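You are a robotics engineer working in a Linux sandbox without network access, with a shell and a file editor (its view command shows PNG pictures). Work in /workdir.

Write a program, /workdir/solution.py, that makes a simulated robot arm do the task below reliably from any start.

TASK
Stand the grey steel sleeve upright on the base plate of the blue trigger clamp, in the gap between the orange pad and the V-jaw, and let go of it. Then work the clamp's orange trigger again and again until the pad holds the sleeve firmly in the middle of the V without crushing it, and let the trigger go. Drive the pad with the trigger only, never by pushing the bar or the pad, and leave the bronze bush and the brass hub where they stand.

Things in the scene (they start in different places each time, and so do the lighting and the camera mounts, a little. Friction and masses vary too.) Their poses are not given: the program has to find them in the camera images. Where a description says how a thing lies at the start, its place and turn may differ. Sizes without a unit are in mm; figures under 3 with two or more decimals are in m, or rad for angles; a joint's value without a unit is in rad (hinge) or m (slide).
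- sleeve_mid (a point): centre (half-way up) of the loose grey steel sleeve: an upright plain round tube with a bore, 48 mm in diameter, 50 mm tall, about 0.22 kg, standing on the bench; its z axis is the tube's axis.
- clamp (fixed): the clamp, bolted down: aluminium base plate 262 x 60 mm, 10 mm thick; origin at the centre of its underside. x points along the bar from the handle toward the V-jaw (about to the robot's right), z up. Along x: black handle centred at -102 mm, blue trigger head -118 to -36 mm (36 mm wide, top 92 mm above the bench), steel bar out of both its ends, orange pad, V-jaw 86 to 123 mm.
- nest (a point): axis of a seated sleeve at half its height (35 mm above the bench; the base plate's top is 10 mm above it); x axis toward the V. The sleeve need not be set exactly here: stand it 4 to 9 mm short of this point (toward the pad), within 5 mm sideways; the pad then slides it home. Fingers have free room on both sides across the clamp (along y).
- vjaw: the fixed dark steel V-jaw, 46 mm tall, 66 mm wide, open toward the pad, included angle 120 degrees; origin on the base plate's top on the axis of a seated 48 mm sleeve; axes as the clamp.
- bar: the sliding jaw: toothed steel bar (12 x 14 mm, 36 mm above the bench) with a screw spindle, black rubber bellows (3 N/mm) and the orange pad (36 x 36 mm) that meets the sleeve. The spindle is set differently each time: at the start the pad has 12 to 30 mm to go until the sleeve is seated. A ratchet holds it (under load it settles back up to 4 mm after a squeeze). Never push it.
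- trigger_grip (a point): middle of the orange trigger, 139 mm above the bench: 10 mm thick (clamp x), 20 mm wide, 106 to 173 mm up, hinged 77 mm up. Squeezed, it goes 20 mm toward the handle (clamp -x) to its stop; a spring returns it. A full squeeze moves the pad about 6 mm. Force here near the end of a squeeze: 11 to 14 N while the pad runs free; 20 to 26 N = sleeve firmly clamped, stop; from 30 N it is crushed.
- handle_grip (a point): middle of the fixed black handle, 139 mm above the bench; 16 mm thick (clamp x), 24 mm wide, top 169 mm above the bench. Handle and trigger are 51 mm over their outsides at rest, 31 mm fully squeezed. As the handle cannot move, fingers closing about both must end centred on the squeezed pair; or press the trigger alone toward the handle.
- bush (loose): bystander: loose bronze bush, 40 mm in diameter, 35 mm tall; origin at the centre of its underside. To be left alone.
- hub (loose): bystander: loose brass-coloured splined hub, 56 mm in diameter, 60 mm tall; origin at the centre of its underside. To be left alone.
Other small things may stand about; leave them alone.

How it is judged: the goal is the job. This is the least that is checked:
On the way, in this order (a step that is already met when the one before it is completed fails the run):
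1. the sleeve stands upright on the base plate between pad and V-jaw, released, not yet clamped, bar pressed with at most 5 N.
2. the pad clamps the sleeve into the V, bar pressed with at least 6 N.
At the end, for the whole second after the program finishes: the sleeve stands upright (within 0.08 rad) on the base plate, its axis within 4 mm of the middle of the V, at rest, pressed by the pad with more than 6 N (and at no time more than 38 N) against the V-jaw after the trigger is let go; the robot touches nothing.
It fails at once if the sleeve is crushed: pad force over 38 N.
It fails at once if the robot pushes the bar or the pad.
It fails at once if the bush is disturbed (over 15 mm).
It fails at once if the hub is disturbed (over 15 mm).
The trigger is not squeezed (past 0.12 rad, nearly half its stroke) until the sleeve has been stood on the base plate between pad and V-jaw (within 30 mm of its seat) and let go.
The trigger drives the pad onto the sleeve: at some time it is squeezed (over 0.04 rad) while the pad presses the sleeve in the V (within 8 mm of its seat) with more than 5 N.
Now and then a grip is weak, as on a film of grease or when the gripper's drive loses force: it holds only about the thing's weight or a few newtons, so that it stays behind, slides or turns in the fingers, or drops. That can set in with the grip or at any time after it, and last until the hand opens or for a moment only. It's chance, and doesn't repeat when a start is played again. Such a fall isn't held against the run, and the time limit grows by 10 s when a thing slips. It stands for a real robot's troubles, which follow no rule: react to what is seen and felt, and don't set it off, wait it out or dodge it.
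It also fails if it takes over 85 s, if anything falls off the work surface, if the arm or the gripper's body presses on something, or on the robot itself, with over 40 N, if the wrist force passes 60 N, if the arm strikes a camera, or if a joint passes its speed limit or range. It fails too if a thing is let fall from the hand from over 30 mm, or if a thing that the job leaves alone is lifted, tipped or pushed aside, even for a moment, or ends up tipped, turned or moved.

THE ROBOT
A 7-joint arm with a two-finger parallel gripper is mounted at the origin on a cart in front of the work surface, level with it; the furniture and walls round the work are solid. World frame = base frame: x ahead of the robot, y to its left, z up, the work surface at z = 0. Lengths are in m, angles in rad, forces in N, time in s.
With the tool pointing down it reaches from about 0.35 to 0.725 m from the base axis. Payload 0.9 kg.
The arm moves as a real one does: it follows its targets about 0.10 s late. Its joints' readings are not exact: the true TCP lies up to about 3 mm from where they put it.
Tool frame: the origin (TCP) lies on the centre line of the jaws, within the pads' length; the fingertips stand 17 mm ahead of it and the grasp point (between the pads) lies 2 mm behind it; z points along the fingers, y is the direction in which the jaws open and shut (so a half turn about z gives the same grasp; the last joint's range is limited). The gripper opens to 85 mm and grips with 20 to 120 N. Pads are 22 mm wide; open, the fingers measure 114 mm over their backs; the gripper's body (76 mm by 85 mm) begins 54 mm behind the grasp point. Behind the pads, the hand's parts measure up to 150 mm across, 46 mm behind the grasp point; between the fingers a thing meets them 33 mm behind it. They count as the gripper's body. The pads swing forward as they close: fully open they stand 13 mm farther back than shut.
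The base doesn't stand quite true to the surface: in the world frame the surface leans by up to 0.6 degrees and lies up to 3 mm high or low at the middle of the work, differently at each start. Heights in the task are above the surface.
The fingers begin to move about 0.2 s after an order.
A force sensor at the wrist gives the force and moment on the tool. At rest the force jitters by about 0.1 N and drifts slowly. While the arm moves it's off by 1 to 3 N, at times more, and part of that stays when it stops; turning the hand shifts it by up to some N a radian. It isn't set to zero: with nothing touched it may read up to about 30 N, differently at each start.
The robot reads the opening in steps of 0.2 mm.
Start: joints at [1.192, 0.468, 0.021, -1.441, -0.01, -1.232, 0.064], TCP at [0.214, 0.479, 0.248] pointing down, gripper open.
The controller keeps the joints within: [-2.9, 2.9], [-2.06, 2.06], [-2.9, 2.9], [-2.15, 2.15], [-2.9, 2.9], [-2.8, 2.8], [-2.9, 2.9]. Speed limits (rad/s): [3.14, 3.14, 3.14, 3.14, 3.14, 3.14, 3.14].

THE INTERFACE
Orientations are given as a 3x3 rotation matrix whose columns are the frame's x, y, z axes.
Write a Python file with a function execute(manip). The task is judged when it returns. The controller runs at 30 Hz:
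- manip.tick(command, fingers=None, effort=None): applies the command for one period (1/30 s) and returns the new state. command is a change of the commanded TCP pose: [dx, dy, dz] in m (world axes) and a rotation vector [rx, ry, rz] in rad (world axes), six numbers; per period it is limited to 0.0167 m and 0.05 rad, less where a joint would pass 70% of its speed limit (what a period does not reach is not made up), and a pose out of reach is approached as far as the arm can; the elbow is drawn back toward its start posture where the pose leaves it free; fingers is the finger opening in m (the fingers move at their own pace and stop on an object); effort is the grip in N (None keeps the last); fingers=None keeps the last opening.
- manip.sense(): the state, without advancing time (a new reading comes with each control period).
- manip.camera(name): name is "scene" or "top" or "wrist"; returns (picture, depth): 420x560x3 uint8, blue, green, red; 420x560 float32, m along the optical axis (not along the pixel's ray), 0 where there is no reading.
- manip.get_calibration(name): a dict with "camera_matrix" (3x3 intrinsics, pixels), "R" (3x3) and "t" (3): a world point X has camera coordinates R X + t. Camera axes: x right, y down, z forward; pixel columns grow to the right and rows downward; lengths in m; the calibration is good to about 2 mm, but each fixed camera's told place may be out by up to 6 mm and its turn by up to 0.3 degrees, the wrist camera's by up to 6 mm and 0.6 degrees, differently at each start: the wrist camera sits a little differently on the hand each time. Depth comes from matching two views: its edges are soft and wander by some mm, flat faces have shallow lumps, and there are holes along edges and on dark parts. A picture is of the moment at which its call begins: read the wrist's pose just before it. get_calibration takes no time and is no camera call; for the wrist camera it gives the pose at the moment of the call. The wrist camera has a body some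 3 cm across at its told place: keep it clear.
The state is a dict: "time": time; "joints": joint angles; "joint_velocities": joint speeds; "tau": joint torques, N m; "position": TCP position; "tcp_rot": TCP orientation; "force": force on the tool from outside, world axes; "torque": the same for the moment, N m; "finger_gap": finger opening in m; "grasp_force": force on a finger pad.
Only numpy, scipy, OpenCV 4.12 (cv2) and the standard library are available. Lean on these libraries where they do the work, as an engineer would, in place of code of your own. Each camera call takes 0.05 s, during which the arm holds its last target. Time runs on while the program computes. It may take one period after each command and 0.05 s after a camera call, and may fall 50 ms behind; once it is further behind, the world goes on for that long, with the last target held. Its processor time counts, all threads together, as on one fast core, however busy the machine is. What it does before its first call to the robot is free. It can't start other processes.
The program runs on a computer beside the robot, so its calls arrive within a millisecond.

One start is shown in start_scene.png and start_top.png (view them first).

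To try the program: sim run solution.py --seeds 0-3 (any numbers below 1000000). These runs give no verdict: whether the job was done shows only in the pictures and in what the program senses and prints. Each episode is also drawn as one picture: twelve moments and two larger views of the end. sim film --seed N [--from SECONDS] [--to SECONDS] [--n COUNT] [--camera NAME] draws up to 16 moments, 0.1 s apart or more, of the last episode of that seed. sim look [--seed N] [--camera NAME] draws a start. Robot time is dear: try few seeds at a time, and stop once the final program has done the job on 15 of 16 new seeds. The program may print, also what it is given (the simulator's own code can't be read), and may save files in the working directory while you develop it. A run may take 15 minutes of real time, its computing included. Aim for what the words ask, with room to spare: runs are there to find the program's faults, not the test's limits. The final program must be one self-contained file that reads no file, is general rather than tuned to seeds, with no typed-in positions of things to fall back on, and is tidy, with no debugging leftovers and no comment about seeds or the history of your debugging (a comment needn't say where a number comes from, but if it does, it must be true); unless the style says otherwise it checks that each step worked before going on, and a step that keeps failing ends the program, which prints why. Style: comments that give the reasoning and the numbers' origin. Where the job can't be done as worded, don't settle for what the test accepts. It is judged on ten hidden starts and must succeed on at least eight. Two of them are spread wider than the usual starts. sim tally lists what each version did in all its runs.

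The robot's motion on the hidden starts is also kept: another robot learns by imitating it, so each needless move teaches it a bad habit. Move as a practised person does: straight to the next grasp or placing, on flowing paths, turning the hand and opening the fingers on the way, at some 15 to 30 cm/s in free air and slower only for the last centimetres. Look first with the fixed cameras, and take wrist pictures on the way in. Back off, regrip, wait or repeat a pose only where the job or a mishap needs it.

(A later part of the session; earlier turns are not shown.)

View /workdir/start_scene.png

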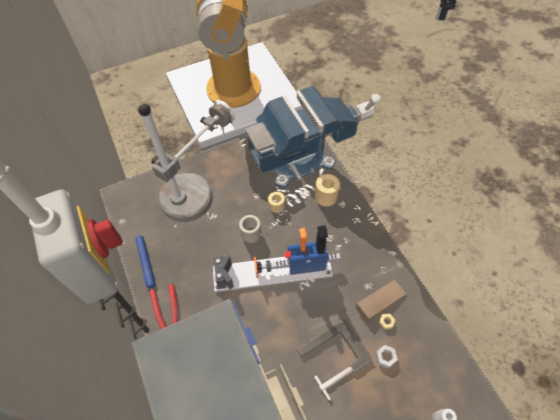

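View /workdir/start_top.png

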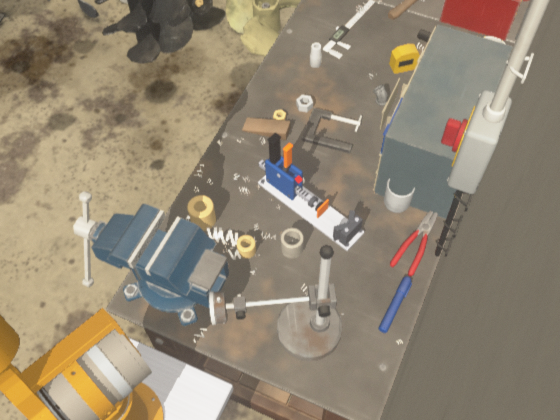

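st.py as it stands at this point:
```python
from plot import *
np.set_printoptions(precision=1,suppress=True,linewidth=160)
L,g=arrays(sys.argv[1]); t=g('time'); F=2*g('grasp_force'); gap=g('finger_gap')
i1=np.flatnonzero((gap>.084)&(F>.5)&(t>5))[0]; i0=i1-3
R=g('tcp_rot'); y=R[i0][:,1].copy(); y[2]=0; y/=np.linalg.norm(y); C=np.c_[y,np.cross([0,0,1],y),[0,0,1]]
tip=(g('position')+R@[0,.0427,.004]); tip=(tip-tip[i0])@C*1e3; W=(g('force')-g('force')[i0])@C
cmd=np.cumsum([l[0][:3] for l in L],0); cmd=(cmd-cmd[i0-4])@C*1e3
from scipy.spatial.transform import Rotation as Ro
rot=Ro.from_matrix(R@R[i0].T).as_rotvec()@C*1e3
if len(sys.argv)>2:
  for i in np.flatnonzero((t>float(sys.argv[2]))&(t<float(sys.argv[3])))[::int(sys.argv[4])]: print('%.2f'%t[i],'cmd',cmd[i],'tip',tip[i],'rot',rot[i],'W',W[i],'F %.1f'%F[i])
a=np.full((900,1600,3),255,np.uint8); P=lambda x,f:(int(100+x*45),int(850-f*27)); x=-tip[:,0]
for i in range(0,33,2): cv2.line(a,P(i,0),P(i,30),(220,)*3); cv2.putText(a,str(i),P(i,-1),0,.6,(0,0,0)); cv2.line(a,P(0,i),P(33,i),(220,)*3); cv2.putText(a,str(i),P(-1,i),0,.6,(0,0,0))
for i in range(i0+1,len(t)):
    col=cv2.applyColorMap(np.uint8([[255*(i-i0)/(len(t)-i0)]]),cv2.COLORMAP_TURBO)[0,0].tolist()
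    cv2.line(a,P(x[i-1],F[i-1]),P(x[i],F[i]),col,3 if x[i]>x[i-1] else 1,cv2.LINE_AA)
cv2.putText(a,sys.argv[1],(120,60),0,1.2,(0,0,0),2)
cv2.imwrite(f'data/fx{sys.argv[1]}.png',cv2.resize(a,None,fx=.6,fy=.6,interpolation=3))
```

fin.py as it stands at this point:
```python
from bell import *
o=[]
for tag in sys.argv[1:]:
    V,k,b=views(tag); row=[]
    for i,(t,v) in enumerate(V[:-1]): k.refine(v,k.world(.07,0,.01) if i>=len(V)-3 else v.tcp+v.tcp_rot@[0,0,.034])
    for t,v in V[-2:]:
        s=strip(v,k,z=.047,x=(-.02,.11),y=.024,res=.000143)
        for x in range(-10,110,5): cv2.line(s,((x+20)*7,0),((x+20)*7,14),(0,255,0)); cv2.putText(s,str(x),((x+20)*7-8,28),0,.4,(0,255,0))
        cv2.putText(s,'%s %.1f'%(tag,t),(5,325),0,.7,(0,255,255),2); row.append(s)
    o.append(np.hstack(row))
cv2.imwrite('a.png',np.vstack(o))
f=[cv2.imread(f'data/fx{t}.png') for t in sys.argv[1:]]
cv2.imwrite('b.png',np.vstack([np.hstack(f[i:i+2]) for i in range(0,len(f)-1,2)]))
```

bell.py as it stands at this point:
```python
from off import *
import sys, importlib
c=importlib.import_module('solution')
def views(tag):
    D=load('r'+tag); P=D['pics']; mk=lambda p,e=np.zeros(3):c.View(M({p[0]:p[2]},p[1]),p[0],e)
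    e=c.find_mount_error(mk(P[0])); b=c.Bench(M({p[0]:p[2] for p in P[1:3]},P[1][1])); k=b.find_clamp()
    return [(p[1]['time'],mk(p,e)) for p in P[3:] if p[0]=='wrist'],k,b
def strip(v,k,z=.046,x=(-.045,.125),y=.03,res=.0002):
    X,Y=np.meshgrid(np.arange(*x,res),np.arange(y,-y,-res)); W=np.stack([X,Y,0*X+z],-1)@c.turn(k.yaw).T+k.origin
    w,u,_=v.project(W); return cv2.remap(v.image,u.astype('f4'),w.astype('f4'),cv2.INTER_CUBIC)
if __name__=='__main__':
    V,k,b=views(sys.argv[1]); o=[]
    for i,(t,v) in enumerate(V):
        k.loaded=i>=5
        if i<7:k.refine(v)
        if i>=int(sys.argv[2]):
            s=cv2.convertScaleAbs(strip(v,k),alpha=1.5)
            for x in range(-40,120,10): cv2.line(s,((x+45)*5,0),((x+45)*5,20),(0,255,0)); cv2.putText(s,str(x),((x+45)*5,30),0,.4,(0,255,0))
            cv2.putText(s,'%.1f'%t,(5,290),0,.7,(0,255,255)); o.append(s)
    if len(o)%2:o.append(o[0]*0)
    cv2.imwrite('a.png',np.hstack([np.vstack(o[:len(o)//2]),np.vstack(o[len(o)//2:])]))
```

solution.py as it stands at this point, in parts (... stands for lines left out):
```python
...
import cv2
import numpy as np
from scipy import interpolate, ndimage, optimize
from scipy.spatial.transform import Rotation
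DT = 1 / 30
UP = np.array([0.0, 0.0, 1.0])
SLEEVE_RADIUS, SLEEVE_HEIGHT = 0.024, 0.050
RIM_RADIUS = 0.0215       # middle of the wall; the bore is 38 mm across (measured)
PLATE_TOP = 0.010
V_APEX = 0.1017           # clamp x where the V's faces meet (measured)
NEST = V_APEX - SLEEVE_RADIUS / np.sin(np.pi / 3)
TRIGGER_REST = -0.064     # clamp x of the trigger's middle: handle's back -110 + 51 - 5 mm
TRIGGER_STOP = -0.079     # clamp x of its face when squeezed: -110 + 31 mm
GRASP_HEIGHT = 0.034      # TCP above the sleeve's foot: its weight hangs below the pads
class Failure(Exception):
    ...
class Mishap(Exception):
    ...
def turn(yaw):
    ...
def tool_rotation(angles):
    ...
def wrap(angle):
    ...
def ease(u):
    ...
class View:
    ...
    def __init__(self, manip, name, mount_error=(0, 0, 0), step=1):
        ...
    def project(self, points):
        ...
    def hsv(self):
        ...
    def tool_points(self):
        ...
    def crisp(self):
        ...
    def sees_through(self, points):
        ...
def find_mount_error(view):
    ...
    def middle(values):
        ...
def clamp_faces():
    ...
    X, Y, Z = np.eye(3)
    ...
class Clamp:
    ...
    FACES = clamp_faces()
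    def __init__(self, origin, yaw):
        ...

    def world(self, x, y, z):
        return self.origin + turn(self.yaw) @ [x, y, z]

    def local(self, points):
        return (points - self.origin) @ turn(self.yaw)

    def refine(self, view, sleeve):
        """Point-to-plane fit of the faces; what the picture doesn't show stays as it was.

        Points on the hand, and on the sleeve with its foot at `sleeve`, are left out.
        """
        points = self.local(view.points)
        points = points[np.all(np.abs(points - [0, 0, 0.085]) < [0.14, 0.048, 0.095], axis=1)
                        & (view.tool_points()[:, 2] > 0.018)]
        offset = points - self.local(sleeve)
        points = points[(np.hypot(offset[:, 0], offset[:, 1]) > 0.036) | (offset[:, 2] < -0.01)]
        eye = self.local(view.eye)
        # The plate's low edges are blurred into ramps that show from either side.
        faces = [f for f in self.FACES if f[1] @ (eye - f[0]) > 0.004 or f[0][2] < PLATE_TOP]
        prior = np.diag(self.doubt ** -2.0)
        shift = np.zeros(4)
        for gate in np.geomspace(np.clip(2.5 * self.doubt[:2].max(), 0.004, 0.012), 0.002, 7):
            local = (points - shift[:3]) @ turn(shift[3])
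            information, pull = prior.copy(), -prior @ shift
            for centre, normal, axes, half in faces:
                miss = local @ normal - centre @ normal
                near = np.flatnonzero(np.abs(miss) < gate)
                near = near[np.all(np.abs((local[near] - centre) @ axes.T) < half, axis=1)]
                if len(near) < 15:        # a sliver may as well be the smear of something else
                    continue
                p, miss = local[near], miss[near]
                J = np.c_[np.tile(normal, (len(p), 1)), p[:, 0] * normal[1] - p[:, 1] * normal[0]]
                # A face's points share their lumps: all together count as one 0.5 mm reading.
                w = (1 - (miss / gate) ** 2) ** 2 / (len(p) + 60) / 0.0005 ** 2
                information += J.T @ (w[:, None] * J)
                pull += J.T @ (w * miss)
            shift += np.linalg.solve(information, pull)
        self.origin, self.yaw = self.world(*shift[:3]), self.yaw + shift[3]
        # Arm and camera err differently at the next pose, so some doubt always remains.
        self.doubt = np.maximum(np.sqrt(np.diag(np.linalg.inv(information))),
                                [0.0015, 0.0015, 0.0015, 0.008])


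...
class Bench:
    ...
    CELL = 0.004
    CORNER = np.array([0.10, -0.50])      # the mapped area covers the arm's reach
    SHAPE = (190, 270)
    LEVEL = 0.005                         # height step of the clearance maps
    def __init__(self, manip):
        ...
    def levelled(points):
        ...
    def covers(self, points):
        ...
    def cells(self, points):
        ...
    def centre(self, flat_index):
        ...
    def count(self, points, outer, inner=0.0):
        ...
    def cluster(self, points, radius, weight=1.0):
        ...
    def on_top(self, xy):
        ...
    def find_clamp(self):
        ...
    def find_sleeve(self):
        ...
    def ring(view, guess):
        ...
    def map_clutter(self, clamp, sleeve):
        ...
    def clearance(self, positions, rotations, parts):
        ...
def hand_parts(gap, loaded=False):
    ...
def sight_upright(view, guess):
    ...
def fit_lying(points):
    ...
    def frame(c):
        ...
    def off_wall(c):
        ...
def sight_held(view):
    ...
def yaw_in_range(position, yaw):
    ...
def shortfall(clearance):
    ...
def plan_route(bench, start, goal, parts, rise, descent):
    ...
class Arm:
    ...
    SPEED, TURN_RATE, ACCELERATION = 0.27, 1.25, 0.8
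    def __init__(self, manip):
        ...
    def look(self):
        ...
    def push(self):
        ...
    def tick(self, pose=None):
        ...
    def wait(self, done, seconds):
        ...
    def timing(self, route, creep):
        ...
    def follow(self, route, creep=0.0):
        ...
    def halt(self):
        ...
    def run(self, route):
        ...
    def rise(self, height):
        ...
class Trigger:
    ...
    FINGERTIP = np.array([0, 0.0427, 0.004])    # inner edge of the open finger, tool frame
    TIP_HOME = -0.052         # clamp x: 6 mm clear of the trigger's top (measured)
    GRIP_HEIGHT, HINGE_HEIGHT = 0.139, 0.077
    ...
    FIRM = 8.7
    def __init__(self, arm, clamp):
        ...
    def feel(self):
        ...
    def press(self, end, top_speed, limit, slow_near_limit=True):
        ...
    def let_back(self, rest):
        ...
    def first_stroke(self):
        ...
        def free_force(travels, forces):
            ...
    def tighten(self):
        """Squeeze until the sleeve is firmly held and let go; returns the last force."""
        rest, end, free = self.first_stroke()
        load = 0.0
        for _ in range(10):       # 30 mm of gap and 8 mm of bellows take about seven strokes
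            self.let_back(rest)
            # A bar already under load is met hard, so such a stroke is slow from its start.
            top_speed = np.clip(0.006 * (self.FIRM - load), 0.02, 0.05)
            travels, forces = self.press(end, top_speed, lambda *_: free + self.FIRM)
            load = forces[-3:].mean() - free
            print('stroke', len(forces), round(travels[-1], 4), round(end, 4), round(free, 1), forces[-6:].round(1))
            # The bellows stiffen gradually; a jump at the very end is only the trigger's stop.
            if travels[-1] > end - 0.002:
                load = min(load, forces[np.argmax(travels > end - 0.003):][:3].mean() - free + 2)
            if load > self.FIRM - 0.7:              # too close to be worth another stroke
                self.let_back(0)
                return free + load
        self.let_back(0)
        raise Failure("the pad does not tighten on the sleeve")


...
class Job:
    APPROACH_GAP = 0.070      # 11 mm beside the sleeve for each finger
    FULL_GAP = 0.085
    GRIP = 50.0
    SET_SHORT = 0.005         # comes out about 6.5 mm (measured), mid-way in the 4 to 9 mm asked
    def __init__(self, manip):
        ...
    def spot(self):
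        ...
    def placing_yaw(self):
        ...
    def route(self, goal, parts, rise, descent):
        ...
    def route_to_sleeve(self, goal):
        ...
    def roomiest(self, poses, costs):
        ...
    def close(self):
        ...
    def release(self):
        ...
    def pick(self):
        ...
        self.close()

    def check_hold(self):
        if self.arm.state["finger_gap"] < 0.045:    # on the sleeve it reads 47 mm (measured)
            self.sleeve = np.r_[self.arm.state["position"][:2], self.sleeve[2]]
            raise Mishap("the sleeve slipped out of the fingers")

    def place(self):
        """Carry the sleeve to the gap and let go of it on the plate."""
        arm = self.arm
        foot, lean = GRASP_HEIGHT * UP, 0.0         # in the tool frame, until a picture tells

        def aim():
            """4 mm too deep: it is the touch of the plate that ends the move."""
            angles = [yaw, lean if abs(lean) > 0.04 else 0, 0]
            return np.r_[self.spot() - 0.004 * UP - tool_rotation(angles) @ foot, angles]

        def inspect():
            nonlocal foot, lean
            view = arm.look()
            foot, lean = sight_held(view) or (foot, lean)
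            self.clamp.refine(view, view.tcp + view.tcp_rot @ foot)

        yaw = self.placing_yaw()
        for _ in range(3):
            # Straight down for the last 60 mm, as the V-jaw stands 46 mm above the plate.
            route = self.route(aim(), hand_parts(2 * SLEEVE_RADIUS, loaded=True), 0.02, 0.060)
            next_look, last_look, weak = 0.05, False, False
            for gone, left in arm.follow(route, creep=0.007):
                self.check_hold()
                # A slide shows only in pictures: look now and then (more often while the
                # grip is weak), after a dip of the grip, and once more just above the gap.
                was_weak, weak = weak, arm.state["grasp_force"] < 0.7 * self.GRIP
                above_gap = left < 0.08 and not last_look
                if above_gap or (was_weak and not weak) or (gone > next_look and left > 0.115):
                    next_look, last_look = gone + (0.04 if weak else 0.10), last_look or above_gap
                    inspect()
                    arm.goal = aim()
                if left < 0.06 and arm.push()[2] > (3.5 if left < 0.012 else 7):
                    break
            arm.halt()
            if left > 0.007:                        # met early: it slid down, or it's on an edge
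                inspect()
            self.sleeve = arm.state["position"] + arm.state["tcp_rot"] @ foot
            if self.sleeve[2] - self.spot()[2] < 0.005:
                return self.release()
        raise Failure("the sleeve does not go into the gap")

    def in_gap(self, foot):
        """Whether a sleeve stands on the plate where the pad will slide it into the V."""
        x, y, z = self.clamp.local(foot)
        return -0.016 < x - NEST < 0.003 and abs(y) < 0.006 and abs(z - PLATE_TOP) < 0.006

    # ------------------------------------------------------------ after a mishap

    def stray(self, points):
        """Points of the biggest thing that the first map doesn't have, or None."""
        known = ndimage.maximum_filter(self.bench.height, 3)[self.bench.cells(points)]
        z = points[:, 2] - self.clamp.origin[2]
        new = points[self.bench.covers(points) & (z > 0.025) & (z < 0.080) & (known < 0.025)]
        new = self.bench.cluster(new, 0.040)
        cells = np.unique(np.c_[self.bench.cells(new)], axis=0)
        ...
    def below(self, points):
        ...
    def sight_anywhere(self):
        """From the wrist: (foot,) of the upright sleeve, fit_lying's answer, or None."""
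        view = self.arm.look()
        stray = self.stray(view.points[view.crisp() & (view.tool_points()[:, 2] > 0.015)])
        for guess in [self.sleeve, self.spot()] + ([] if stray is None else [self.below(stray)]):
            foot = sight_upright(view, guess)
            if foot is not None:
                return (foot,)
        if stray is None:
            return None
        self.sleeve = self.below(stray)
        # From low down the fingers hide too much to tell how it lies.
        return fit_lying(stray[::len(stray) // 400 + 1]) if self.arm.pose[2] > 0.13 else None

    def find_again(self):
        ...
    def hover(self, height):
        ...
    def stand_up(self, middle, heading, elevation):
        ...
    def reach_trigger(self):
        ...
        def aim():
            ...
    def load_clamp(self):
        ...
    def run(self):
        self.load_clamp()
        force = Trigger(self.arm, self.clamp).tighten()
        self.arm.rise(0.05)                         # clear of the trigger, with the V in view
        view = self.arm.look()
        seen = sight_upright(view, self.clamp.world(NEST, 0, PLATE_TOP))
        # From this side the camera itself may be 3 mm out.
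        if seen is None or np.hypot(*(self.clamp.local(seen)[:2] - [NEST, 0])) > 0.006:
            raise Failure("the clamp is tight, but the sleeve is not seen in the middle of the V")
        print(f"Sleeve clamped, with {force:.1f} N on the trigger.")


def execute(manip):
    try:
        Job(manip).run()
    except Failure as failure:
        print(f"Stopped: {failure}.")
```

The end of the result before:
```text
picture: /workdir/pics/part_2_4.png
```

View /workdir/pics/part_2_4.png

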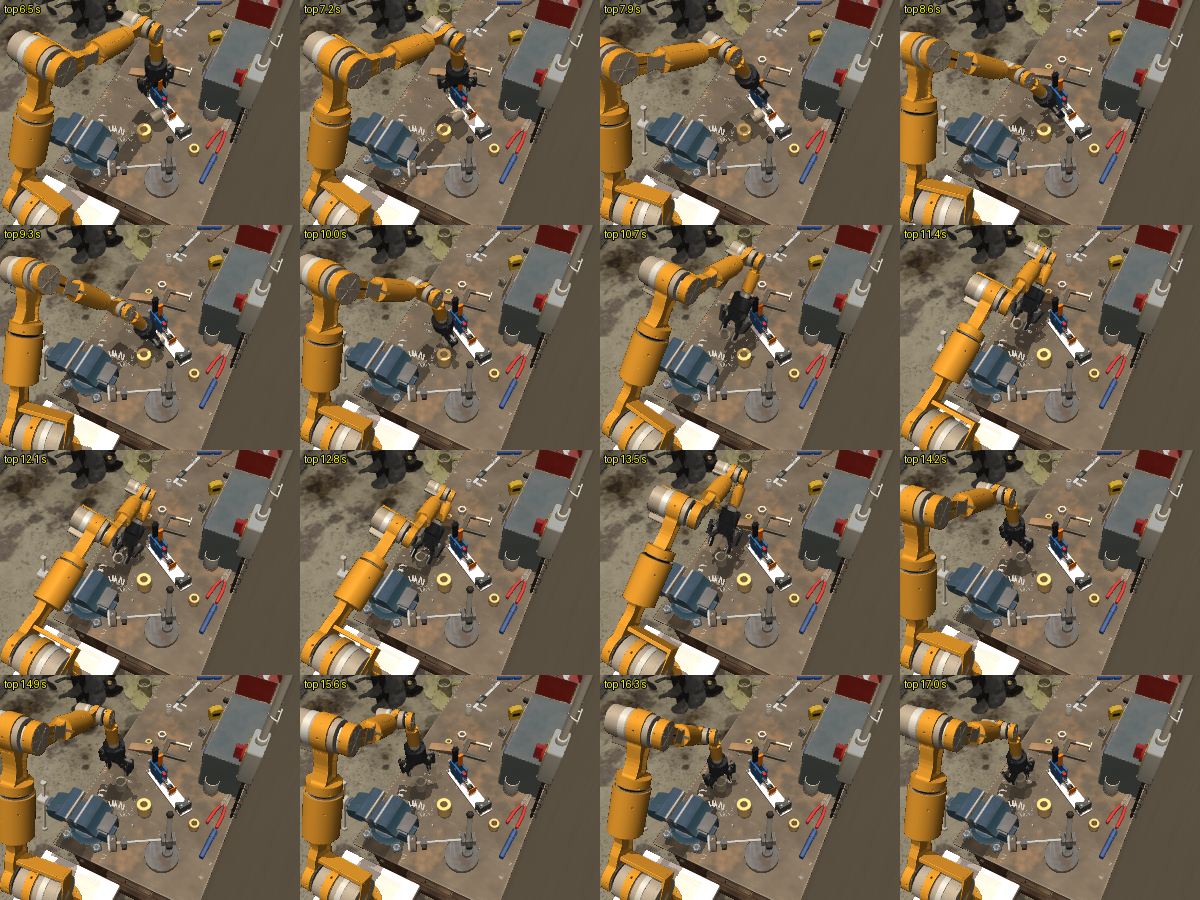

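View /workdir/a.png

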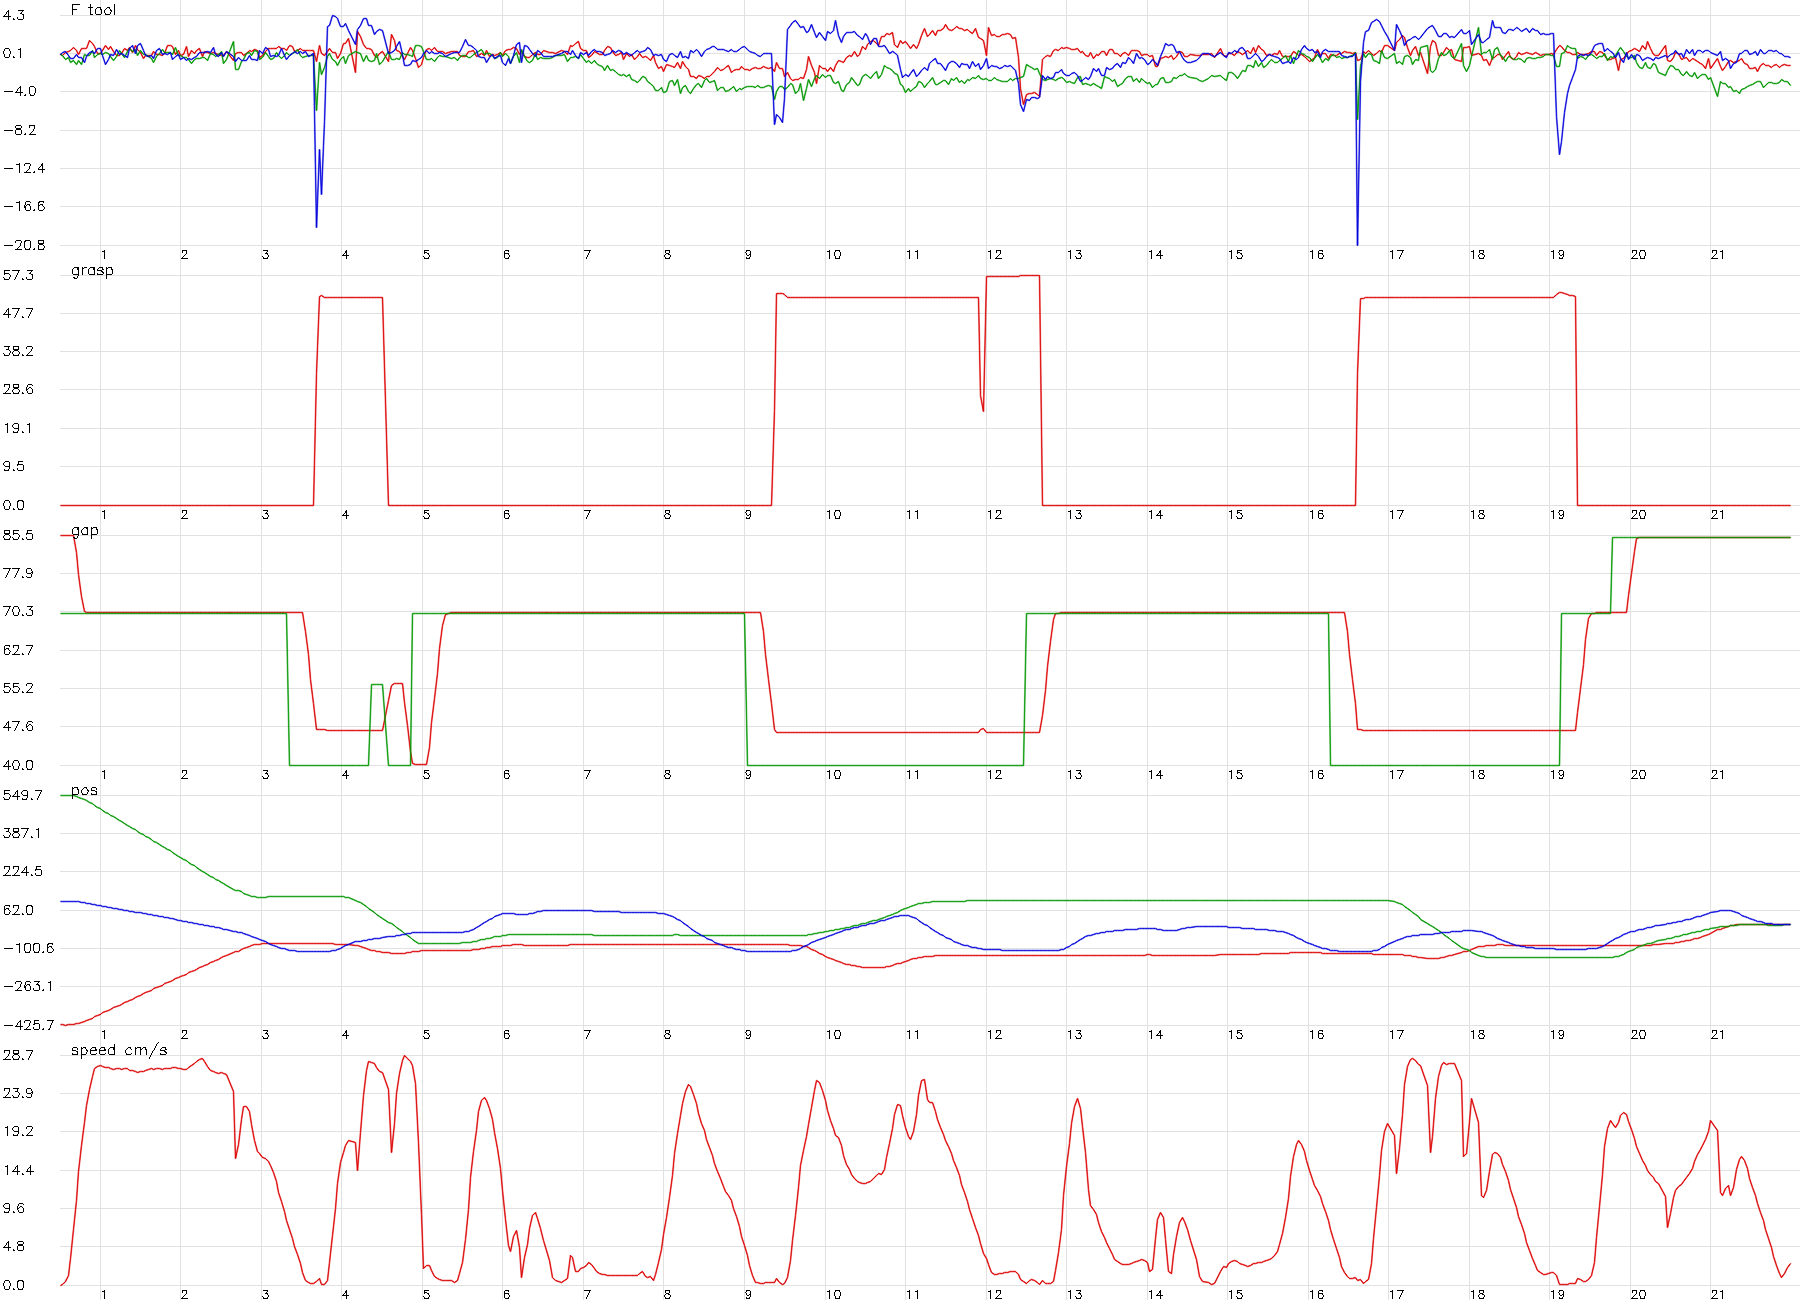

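```bash
cd /workdir; python3 - <<'E'
s=open('solution.py').read()
def rep(a,b):
    global s
    assert s.count(a)==1,a
    s=s.replace(a,b)
def between(a,b,new):
    global s
    i=s.index(a); j=s.index(b,i); s=s[:i]+new+s[j:]
rep("0.004, 0.012), 0.002, 7)","0.004, 0.015), 0.002, 7)")
rep('''    def refine(self, view, sleeve):''','''    def well_known(self):
        """Good enough for the gap, which leaves the sleeve some 5 mm each way."""
        return self.doubt[:2].max() < 0.0025

    def refine(self, view, sleeve):''')
i=s.index("            print('stroke'"); s=s[:i]+s[s.index("\n",i)+1:]
between("    def place(self):","    def in_gap(",'''    def place(self):
        """Carry the sleeve to the gap and let go of it on the plate."""
        arm, yaw = self.arm, self.placing_yaw()
        parts = hand_parts(2 * SLEEVE_RADIUS, loaded=True)
        foot, lean = GRASP_HEIGHT * UP, 0.0         # in the tool frame, until a picture tells

        def aim():
            """Sleeve upright and 4 mm too deep: it is the touch of the plate that ends the move."""
            angles = [yaw, lean if abs(lean) > 0.04 else 0, 0]
            return np.r_[self.spot() - 0.004 * UP - tool_rotation(angles) @ foot, angles]

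        def inspect():
            nonlocal foot, lean
            view = arm.look()
            foot, lean = sight_held(view) or (foot, lean)
            self.clamp.refine(view, view.tcp + view.tcp_rot @ foot)
            arm.goal = aim()

        def carry():
            """Follow the route until something is met; returns the distance that was left."""
            next_look, above_gap, weak = 0.05, False, False
            # Straight down for the last 60 mm, as the V-jaw stands 46 mm above the plate.
            for gone, left in arm.follow(self.route(aim(), parts, 0.02, 0.060), creep=0.007):
                self.check_hold()
                # A slide shows only in pictures. Look now and then, more often while in
                # doubt, after a dip of the grip, and once more just above the gap.
                was_weak, weak = weak, arm.state["grasp_force"] < 0.7 * self.GRIP
                was_above, above_gap = above_gap, left < 0.08
                if above_gap > was_above or was_weak > weak or (gone > next_look and left > 0.115):
                    inspect()
                    next_look = gone + (0.10 if self.clamp.well_known() and not weak else 0.04)
                if above_gap and not self.clamp.well_known():
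                    break
                if left < 0.065 and arm.push()[2] > (3.5 if left < 0.012 else 7):
                    break
            arm.halt()
            return left

        for _ in range(3):
            left = carry()
            if not self.clamp.well_known():         # from the side, the sleeve doesn't hide the V
                arm.run(self.route(np.r_[self.clamp.world(0.04, -0.06, 0.15), yaw, 0, 0], parts, 0, 0))
            if left > 0.007:                        # stopped early: it slid down, or is on an edge
                inspect()
            self.sleeve = arm.state["position"] + arm.state["tcp_rot"] @ foot
            if self.sleeve[2] - self.spot()[2] < 0.005:
                return self.release()
        raise Failure("the sleeve does not go into the gap")

''')
between("        view = self.arm.look()\n        seen = sight_upright(view, self.clamp.world(NEST","def execute",'''        seen = sight_upright(self.arm.look(), self.clamp.world(NEST, 0, PLATE_TOP))
        off = np.inf if seen is None else np.hypot(*(self.clamp.local(seen)[:2] - [NEST, 0]))
        if off > 0.006:                             # the sighting itself may be 3 mm out (measured)
            raise Failure("the clamp is tight, but the sleeve is not seen in the middle of the V")
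        print(f"Sleeve clamped: trigger force {load:.1f} N above free running, "
              f"sleeve seen {1000 * off:.1f} mm from the middle of the V.")


''')
rep("force = Trigger(self.arm","load = Trigger(self.arm")
rep("return free + load","return load")
rep("and let go; returns the last force.","and let go; returns the force above free running.")
open('solution.py','w').write(s)
w=open('wrapdev.py').read()
w=w.replace("_J=[];","""_pr=Trigger.press
def _p(s,*a,**k):
    t,f=_pr(s,*a,**k); print('  press',round(t[-1]*1e3,1),f[-5:].round(1)); return t,f
Trigger.press=_p
_J=[];""")
open('wrapdev.py','w').write(w)
E
cat solution.py wrapdev.py > dev.py; sim run dev.py --seeds 20-25
```

```text
seed 20: ran (20.37 s, 0.37 s of it while the program computed)
  peaks (forces smoothed over 0.04 s; joint_speed as a share of its limit): {'wrist_N': 17.97, 'joint_speed': 0.42}
  printed:
      refine [-1.7  2.2 -1.6] [1.5 1.5]
      sight_upright [ 0.442 -0.028 -0.002] [ 2.287  6.125 -2.008]
      sight_held [ 0.172  0.    34.506] 0.012
      refine [ 0.4 -0.2  0.3] [1.5 1.5]
      sight_held [-0.031  0.    34.462] 0.005
      refine [ 1.5 -0.1  0.7] [1.5 1.5]
      sight_held [ 0.021  0.    34.531] 0.007
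      refine [-0.7 -0.  -0.4] [1.5 1.5]
      refine [-0.5 -0.4 -0. ] [1.5 1.5]
      sight_upright rel nest [-6.575 -0.517 10.201]
      refine [-0.4 -0.  -0.3] [1.5 1.5]
      sight_upright rel nest [-7.93  -0.069 10.136]
      press 28.3 [ 7.8  9.4 11.2 12.6 13.2]
      press 27.1 [ 9.6 10.2  7.5  8.7  6.7]
      press 27.2 [ 8.6 10.4  7.4  8.6  6.6]
      press 27.7 [10.7  8.2 10.1  7.2  7.9]
      press 27.0 [12.6 10.2 12.2 10.5  9.7]
      press 25.5 [17.1 17.4 17.7 17.8 17.9]
      sight_upright rel nest [-0.889  0.494  9.858]
    Sleeve clamped: trigger force 8.8 N above free running, sleeve seen 1.0 mm from the middle of the V.
    tag 153809
seed 21: ran (19.38 s, 0.37 s of it while the program computed)
  peaks (forces smoothed over 0.04 s; joint_speed as a share of its limit): {'wrist_N': 17.09, 'joint_speed': 0.42}
  printed:
      refine [0. 0. 0.] [8. 8.]
      sight_upright [ 0.504  0.06  -0.   ] [-2.537 -2.842 -0.486]
      sight_held [-2.203  0.    35.061] 0.002
      refine [ 0.  -1.1  0. ] [8.  1.5]
      sight_held [-2.442  0.    34.876] -0.007
      refine [5.  0.3 0.7] [1.5 1.5]
      sight_held [-2.385  0.    34.997] -0.004
      refine [ 0.   0.5 -0.2] [1.5 1.5]
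      sight_held [-2.261  0.    35.033] -0.002
      refine [-0.5  0.  -0.5] [1.5 1.5]
      refine [-0.4 -0.1  0.1] [1.5 1.5]
      sight_upright rel nest [-5.398  1.67  10.174]
      refine [ 0.1  0.2 -0.2] [1.5 1.5]
      sight_upright rel nest [-6.741  1.328 10.511]
      press 29.4 [ 9.9  8.3 12.7 12.6 14.3]
      press 28.6 [9.3 6.8 8.  6.6 7.3]
      press 28.1 [ 8.9  9.5  9.7  9.4 10.8]
      press 27.9 [14.6 14.5 14.3 14.2 14.2]
      press 23.1 [16.7 16.8 16.9 17.1 17.3]
      sight_upright rel nest [-1.108  0.363 10.31 ]
    Sleeve clamped: trigger force 8.8 N above free running, sleeve seen 1.2 mm from the middle of the V.
    tag 382262
seed 22: ran (19.66 s, 0.23 s of it while the program computed)
  peaks (forces smoothed over 0.04 s; joint_speed as a share of its limit): {'wrist_N': 17.56, 'joint_speed': 0.43}
  printed:
      refine [0. 0. 0.] [8. 8.]
      sight_upright rel nest [-283.438   21.588   -3.518]
      sight_held [-3.452  0.    34.895] -0.009
      refine [0. 0. 0.] [8. 8.]
      sight_held [-3.182  0.    35.018] -0.003
      refine [0. 0. 0.] [8. 8.]
      sight_held [-3.338  0.    34.98 ] -0.006
      refine [0. 0. 0.] [8. 8.]
      sight_held [-3.454  0.    34.867] -0.008
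      refine [0.  1.2 0. ] [8.  1.6]
      sight_held [-3.373  0.    34.99 ] -0.005
      refine [-0.2 -3.3  0. ] [1.5 1.5]
      sight_held [-3.425  0.    35.037] -0.007
      refine [ 0.5  0.5 -3. ] [1.5 1.5]
      sight_held [-3.316  0.    34.881] -0.006
      refine [0.6 2.2 0.6] [1.5 1.5]
      refine [-0.6 -0.2  0.5] [1.5 1.5]
      sight_upright rel nest [-7.645  1.18   9.619]
      refine [ 0.2  0.5 -0.1] [1.5 1.5]
      sight_upright rel nest [-7.908  3.632 10.022]
      press 29.1 [ 9.5  7.6 13.  12.2 13.9]
      press 28.2 [9.3 7.9 9.2 7.  7.9]
      press 28.0 [9.3 8.9 9.3 7.7 8. ]
      press 27.8 [14.4 14.8 14.7 14.2 14.7]
      press 22.7 [17.1 17.1 17.2 17.6 17.6]
      sight_upright rel nest [-1.738  5.94   9.845]
    Stopped: the clamp is tight, but the sleeve is not seen in the middle of the V.
    tag 301230
seed 23: ran (19.57 s, 0.36 s of it while the program computed)
  peaks (forces smoothed over 0.04 s; joint_speed as a share of its limit): {'wrist_N': 17.68, 'joint_speed': 0.43}
  printed:
      refine [ 0.  -1.2  3.3] [8.  1.5]
      sight_upright [ 0.529 -0.166  0.002] [1.984 2.032 1.767]
      sight_held [-2.705  0.    34.68 ] -0.013
      refine [-2.6 -0.  -0.4] [1.5 1.5]
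      sight_held [-2.792  0.    34.678] -0.015
      refine [-0.4  0.4 -0.5] [1.5 1.5]
      refine [ 0.1 -0.6  0.4] [1.5 1.5]
      sight_upright rel nest [-7.236  1.85   9.954]
      refine [-0.2 -0.8 -0.4] [1.5 1.5]
      sight_upright rel nest [-7.963  2.319 10.157]
      press 29.4 [ 9.9 10.3 11.  12.5 13.5]
      press 28.1 [ 9.3 10.7  8.1  8.3  8.6]
      press 28.6 [10.7  8.3  9.1  8.1  8.4]
      press 27.9 [15.2 15.5 15.4 15.7 15.9]
      press 20.3 [16.8 16.9 17.2 17.6 17.7]
      sight_upright rel nest [-1.045 -0.639 10.086]
    Sleeve clamped: trigger force 8.9 N above free running, sleeve seen 1.2 mm from the middle of the V.
    tag 309790
seed 24: ran (20.49 s, 0.12 s of it while the program computed)
  peaks (forces smoothed over 0.04 s; joint_speed as a share of its limit): {'wrist_N': 17.91, 'joint_speed': 0.43}
  printed:
      refine [0.9 5.2 0.9] [1.5 1.5]
      sight_upright None
      refine [ 0.5  0.2 -0. ] [1.5 1.5]
      sight_upright [ 0.442 -0.163 -0.001] [ 5.287 -1.235 -1.2  ]
      sight_held [-2.81   0.    35.272] 0.015
      refine [ 0.7 -0.3 -0.2] [1.5 1.5]
      sight_held [-2.742  0.    35.351] 0.017
      refine [-0.4  0.6  0.3] [1.5 1.5]
      refine [0.3 0.4 0.3] [1.5 1.5]
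      sight_upright rel nest [-5.613 -0.023  8.88 ]
      refine [-0.4  1.   0.3] [1.5 1.5]
      sight_upright rel nest [-7.884  1.065  8.301]
      press 27.9 [10.1  8.4 13.1 12.5 14.4]
      press 27.4 [10.2  7.5  9.3  6.8  8.1]
      press 27.3 [9.8 7.2 8.4 6.3 7. ]
      press 26.6 [10.  10.3  9.5  9.7 10.1]
      press 26.5 [15.4 15.  15.6 15.5 15.5]
      press 19.1 [16.5 16.6 16.7 17.2 17.3]
      sight_upright rel nest [-3.128  0.337  8.126]
    Sleeve clamped: trigger force 8.7 N above free running, sleeve seen 3.1 mm from the middle of the V.
    tag 037003
seed 25: ran (22.29 s, 0.47 s of it while the program computed)
  peaks (forces smoothed over 0.04 s; joint_speed as a share of its limit): {'wrist_N': 19.2, 'joint_speed': 0.43}
  printed:
      refine [ 0.3  7.9 -2.4] [1.5 1.5]
      sight_upright None
      refine [0.  0.  1.2] [1.5 1.5]
      sight_upright [ 0.455 -0.264 -0.002] [ 9.35   5.118 -1.562]
      sight_held [-2.786  0.    33.373] -0.003
      refine [0. 0. 0.] [1.5 1.5]
      sight_held [-2.704  0.    33.515] 0.002
      refine [ 0.6 -1.6  0.1] [1.5 1.5]
      sight_held [-2.632  0.    33.282] 0.002
      refine [-0.8 -0.1 -0.4] [1.5 1.5]
      refine [-1.2  0.8 -0.6] [1.5 1.5]
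      sight_upright rel nest [-5.871 -0.681  9.781]
      refine [-0.4  1.4 -0.2] [1.5 1.5]
      sight_upright rel nest [-6.334  0.911  9.31 ]
      press 26.9 [ 8.1  7.  10.6 11.6 12.6]
      press 25.6 [7.5 7.6 7.1 6.4 6. ]
      press 26.1 [8.5 6.4 8.  6.2 7. ]
      press 25.5 [7.1 8.2 6.5 7.1 6.1]
      press 25.8 [9.  6.8 8.9 6.9 7.2]
      press 25.7 [14.9 14.1 14.1 13.9 13.9]
      press 19.9 [16.8 16.8 16.6 17.  17. ]
      sight_upright rel nest [0.218 1.638 8.853]
    Sleeve clamped: trigger force 8.7 N above free running, sleeve seen 1.7 mm from the middle of the V.
    tag 157627
seed 20 drawn, picture: /workdir/pics/film_28_20.png
seed 21 drawn, picture: /workdir/pics/film_28_21.png
seed 22 drawn, picture: /workdir/pics/film_28_22.png
seed 23 drawn, picture: /workdir/pics/film_28_23.png
seed 24 drawn, picture: /workdir/pics/film_28_24.png
seed 25 drawn, picture: /workdir/pics/film_28_25.png
6 run
```

```bash
cd /workdir; python3 st.py 301230; python3 st.py 037003; python3 fin.py 301230 037003; python3 - <<'E'
from bell import *
np.set_printoptions(precision=3,suppress=True)
V,k,b=views('301230'); sl=b.find_sleeve(); print(k.origin,k.yaw)
for i,(t,v) in enumerate(V):
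    h=c.sight_held(v); k.refine(v,v.tcp+v.tcp_rot@h[0] if h else (sl if i==0 else k.world(.07,0,.01))); print(round(t,1),k.world(c.NEST,0,0)*1e3,k.world(-.1,0,0)*1e3,round(k.yaw,4),k.doubt*1e3)
ims=[v.image for t,v in V]
while len(ims)%4: ims.append(ims[0]*0)
cv2.imwrite('b.png',cv2.resize(np.vstack([np.hstack(ims[i:i+4]) for i in range(0,len(ims),4)]),None,fx=.8,fy=.8))
E
```

View /workdir/a.png

View /workdir/b.png

```text
[ 0.49  -0.176  0.   ] -1.61032815892826
2.5 [ 486.942 -250.15     0.   ] [493.819 -76.299   0.   ] -1.6103 [ 8.  8.  5. 50.]
4.0 [ 486.942 -250.15     0.   ] [493.819 -76.299   0.   ] -1.6103 [ 8.  8.  5. 50.]
4.1 [ 486.942 -250.15     0.   ] [493.819 -76.299   0.   ] -1.6103 [ 8.  8.  5. 50.]
4.3 [ 486.942 -250.15     0.   ] [493.819 -76.299   0.   ] -1.6103 [ 8.  8.  5. 50.]
4.5 [ 486.574 -250.058    0.   ] [501.418 -76.705   0.   ] -1.6562 [ 8.     1.5    5.    19.971]
4.7 [ 486.766 -249.794    0.   ] [501.048 -76.394   0.   ] -1.653 [ 1.5    1.5    5.    12.351]
5.1 [ 487.673 -250.387   -2.957] [500.634 -76.883  -2.957] -1.6454 [1.5 1.5 1.5 8. ]
5.7 [ 489.854 -250.588   -2.423] [501.949 -77.022  -2.423] -1.6404 [1.5 1.5 1.5 8. ]
8.1 [ 490.711 -250.524   -1.984] [500.758 -76.827  -1.984] -1.6286 [1.5 1.5 1.5 8. ]
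8.7 [ 492.942 -251.262   -1.592] [501.612 -77.491  -1.592] -1.6207 [1.5 1.5 1.5 8. ]
18.3 [ 493.295 -250.882   -1.924] [501.478 -77.088  -1.924] -1.6178 [1.5 1.5 1.5 8. ]
```

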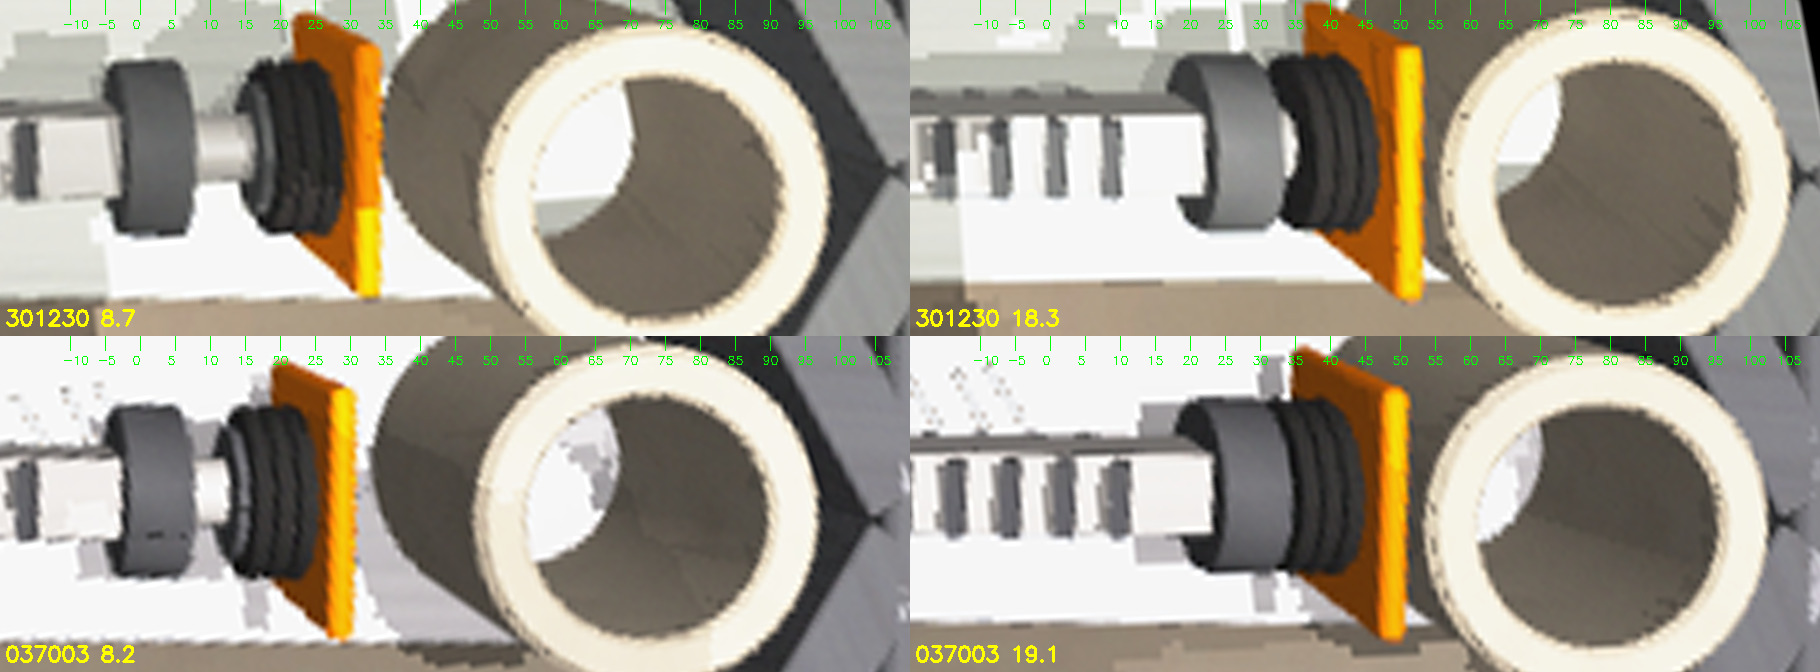

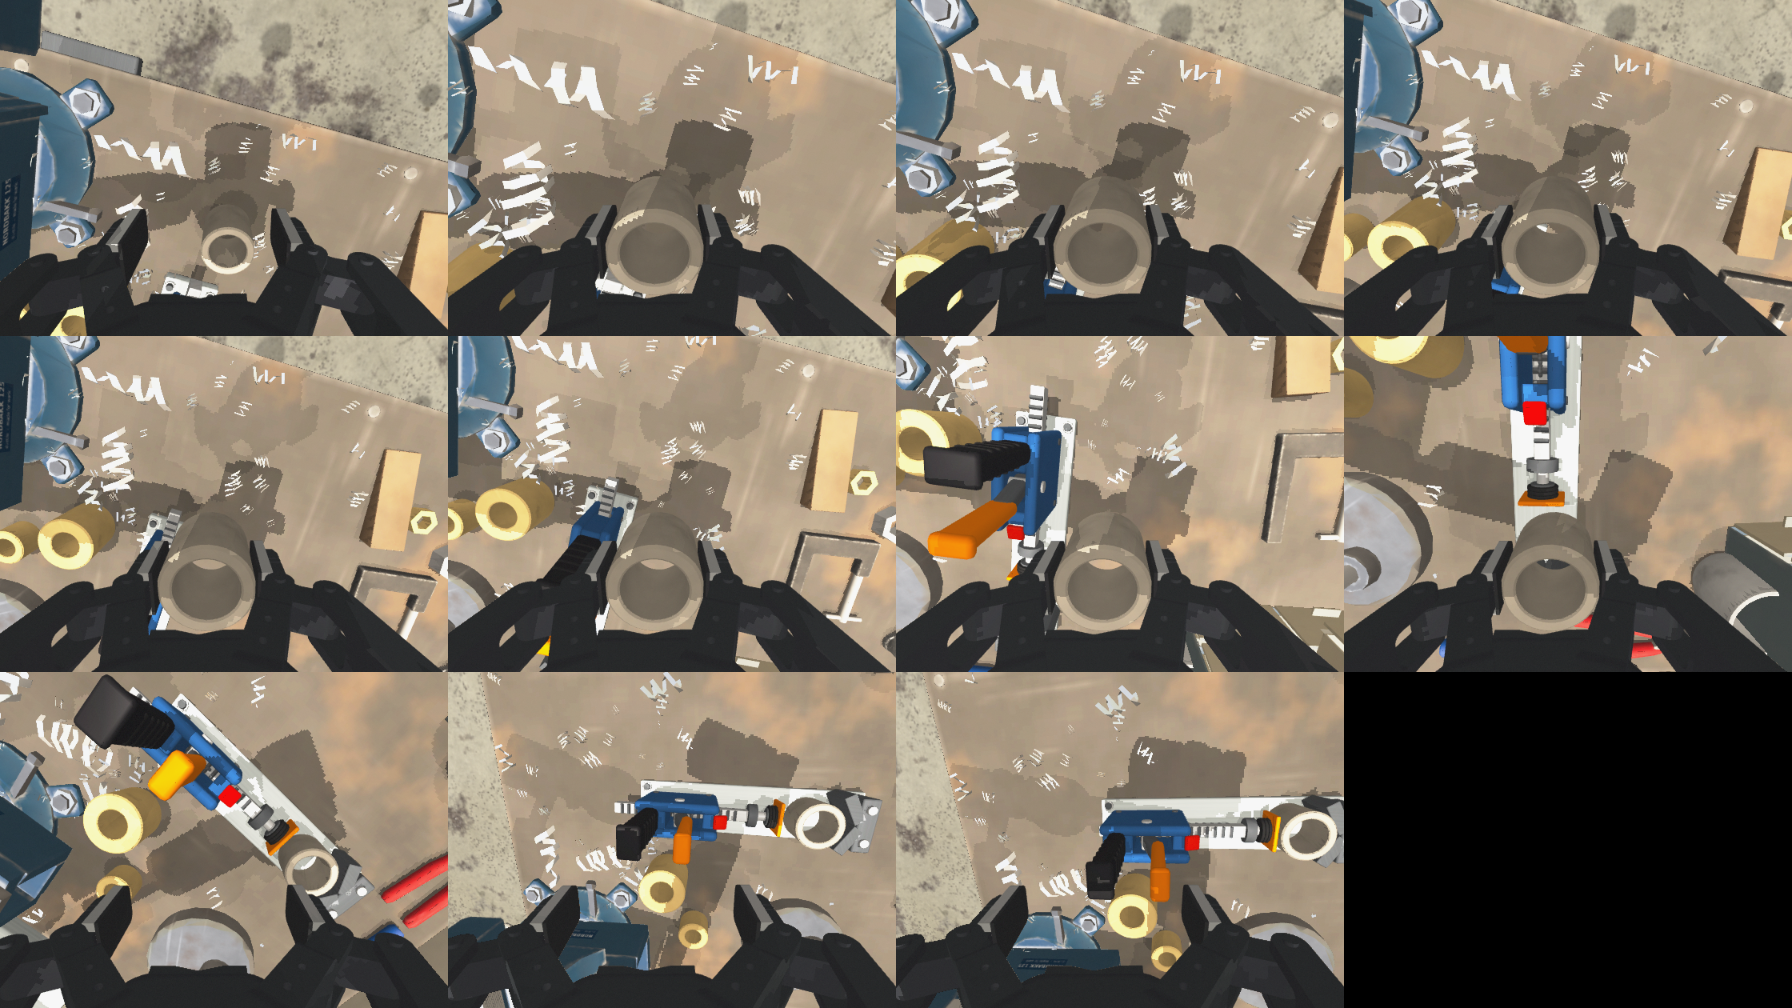

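```bash
cd /workdir; cat > v3.py <<'E'
from bell import *
import copy,types
np.set_printoptions(precision=1,suppress=True,linewidth=200)
src=open('solution.py').read()
def variant(*reps):
    s=src
    for a,b in reps: assert a in s,a; s=s.replace(a,b)
    m=types.ModuleType('m'); exec(s,m.__dict__); return m
Y=("0.0015, 0.0015, 0.0015, 0.008]","0.0015, 0.0015, 0.0015, 0.025]")
CR=("& (view.tool_points()[:, 2] > 0.018)]","& (view.tool_points()[:, 2] > 0.018) & view.crisp()]")
N=("len(near) < 15","len(near) < 40")
G=("self.doubt[:2].max(), 0.004,","self.doubt[:2].max(), 0.006,")
VS=dict(base=variant(),yaw=variant(Y),yawcr=variant(Y,CR),yawN=variant(Y,N),all=variant(Y,CR,N),yG=variant(Y,G),allG=variant(Y,CR,N,G))
res={n:[] for n in VS}
for tag in '005790 081717 108665 124034 322534 153809 382262 301230 309790 037003 157627'.split():
    V,k0,b=views(tag); sl=b.find_sleeve(); H=[c.sight_held(v) for t,v in V]; line=tag
    for n,m in VS.items():
        k=m.Clamp(k0.origin.copy(),k0.yaw); seen=False
        for i,((t,v),h) in enumerate(zip(V,H)):
            k.refine(v,k.world(.07,0,.01) if i>=len(V)-3 else v.tcp+v.tcp_rot@h[0] if h else sl)
            if i==len(V)-4: P=k.world(c.NEST,0,0); wk=k.well_known()
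            if i==len(V)-2: Q=k.world(c.NEST,0,0)
        f=c.sight_upright(v,k.world(c.NEST,0,.01)); e=np.r_[(k.local(P)-k.local(f))[:2],(k.local(Q)-k.local(f))[:2],[c.NEST,0]-k.local(f)[:2]]*1e3
        res[n].append(e); line+=' | %4.1f %4.1f%s'%(*e[:2],' ' if wk else '!')
    print(line)
for n,r in res.items(): r=np.array(r); print(n,'mean',r.mean(0),'sd',r.std(0),'max',abs(r).max(0))
E
python3 v3.py
```

```text
005790 |  1.9  0.1  |  1.9  0.1  |  2.0 -0.0  |  2.3 -0.0  |  2.4 -0.1  |  1.9  0.1  |  2.4 -0.1 
081717 |  1.7 -3.1  |  1.7 -3.1  |  2.6 -3.0  |  1.7 -3.1  |  1.6 -2.8  |  2.7 -3.2  |  2.6 -2.9 
108665 |  0.2 -0.7  |  0.2 -0.8  |  0.5 -1.3  |  0.2 -0.8  |  0.4 -0.9  |  0.9 -0.3  | -0.1 -0.3 
124034 |  0.4 -1.8  |  0.5 -1.6  |  0.4 -1.6  |  0.4 -1.6  |  0.4 -1.6  |  0.5 -1.6  |  0.4 -1.6 
322534 |  2.4 -2.6  |  2.4 -2.4  |  2.4 -2.4  |  2.4 -2.5  |  2.7 -1.4  |  2.4 -2.4  |  2.7 -1.4 
153809 |  1.8  0.2  |  1.9  0.2  |  1.8  0.4  |  1.8  0.4  |  1.8  0.4  |  1.9  0.1  |  1.8  0.4 
382262 |  0.6 -0.7  |  0.6 -0.7  |  0.6 -0.7  |  0.6 -0.7  |  0.6 -0.7  |  0.6 -0.7  |  0.6 -0.7 
301230 |  1.3 -4.8  |  1.3 -3.2  |  1.3 -3.2  |  2.1 -4.3  |  1.3 -3.3  |  1.2 -3.1  |  1.3 -3.2 
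309790 |  1.2  2.6  |  1.2  2.7  |  1.2  2.8  |  0.6  1.6  |  0.5  1.5  |  1.2  2.7  |  1.3  1.9 
037003 |  3.3 -2.0  |  3.2 -2.2  |  3.2 -2.2  |  3.2 -2.2  |  3.2 -2.2  |  3.2 -2.2  |  3.2 -2.2 
157627 |  1.1 -4.2  |  1.1 -4.4  |  1.1 -4.6  |  1.1 -4.4  |  1.0 -4.6  |  1.1 -4.4  |  1.1 -4.5 
base mean [ 1.5 -1.5  1.3 -1.1  1.1 -1.1] sd [0.9 2.  0.9 1.  0.8 0.8] max [3.3 4.8 3.2 2.7 3.  2.6]
yaw mean [ 1.4 -1.4  1.3 -1.1  1.1 -1.1] sd [0.8 1.9 0.8 0.9 0.8 0.8] max [3.2 4.4 3.2 2.9 3.  2.6]
yawcr mean [ 1.6 -1.4  1.4 -1.1  1.2 -1.2] sd [0.9 1.9 0.9 1.  0.9 0.9] max [3.2 4.6 3.2 2.8 3.  2.6]
yawN mean [ 1.5 -1.6  1.2 -1.2  1.  -1.2] sd [0.9 1.8 0.9 0.8 0.9 0.7] max [3.2 4.4 3.2 2.9 3.  2.6]
all mean [ 1.5 -1.4  1.3 -1.1  1.1 -1.2] sd [0.9 1.7 0.9 0.7 0.9 0.7] max [3.2 4.6 3.2 2.3 3.  2.2]
yG mean [ 1.6 -1.4  1.4 -1.   1.2 -1.1] sd [0.8 1.9 0.9 1.  0.9 0.8] max [3.2 4.4 3.2 2.9 3.  2.7]
allG mean [ 1.6 -1.3  1.4 -1.   1.2 -1.1] sd [1.  1.7 0.9 0.7 0.9 0.6] max [3.2 4.5 3.2 2.3 3.  1.8]
```

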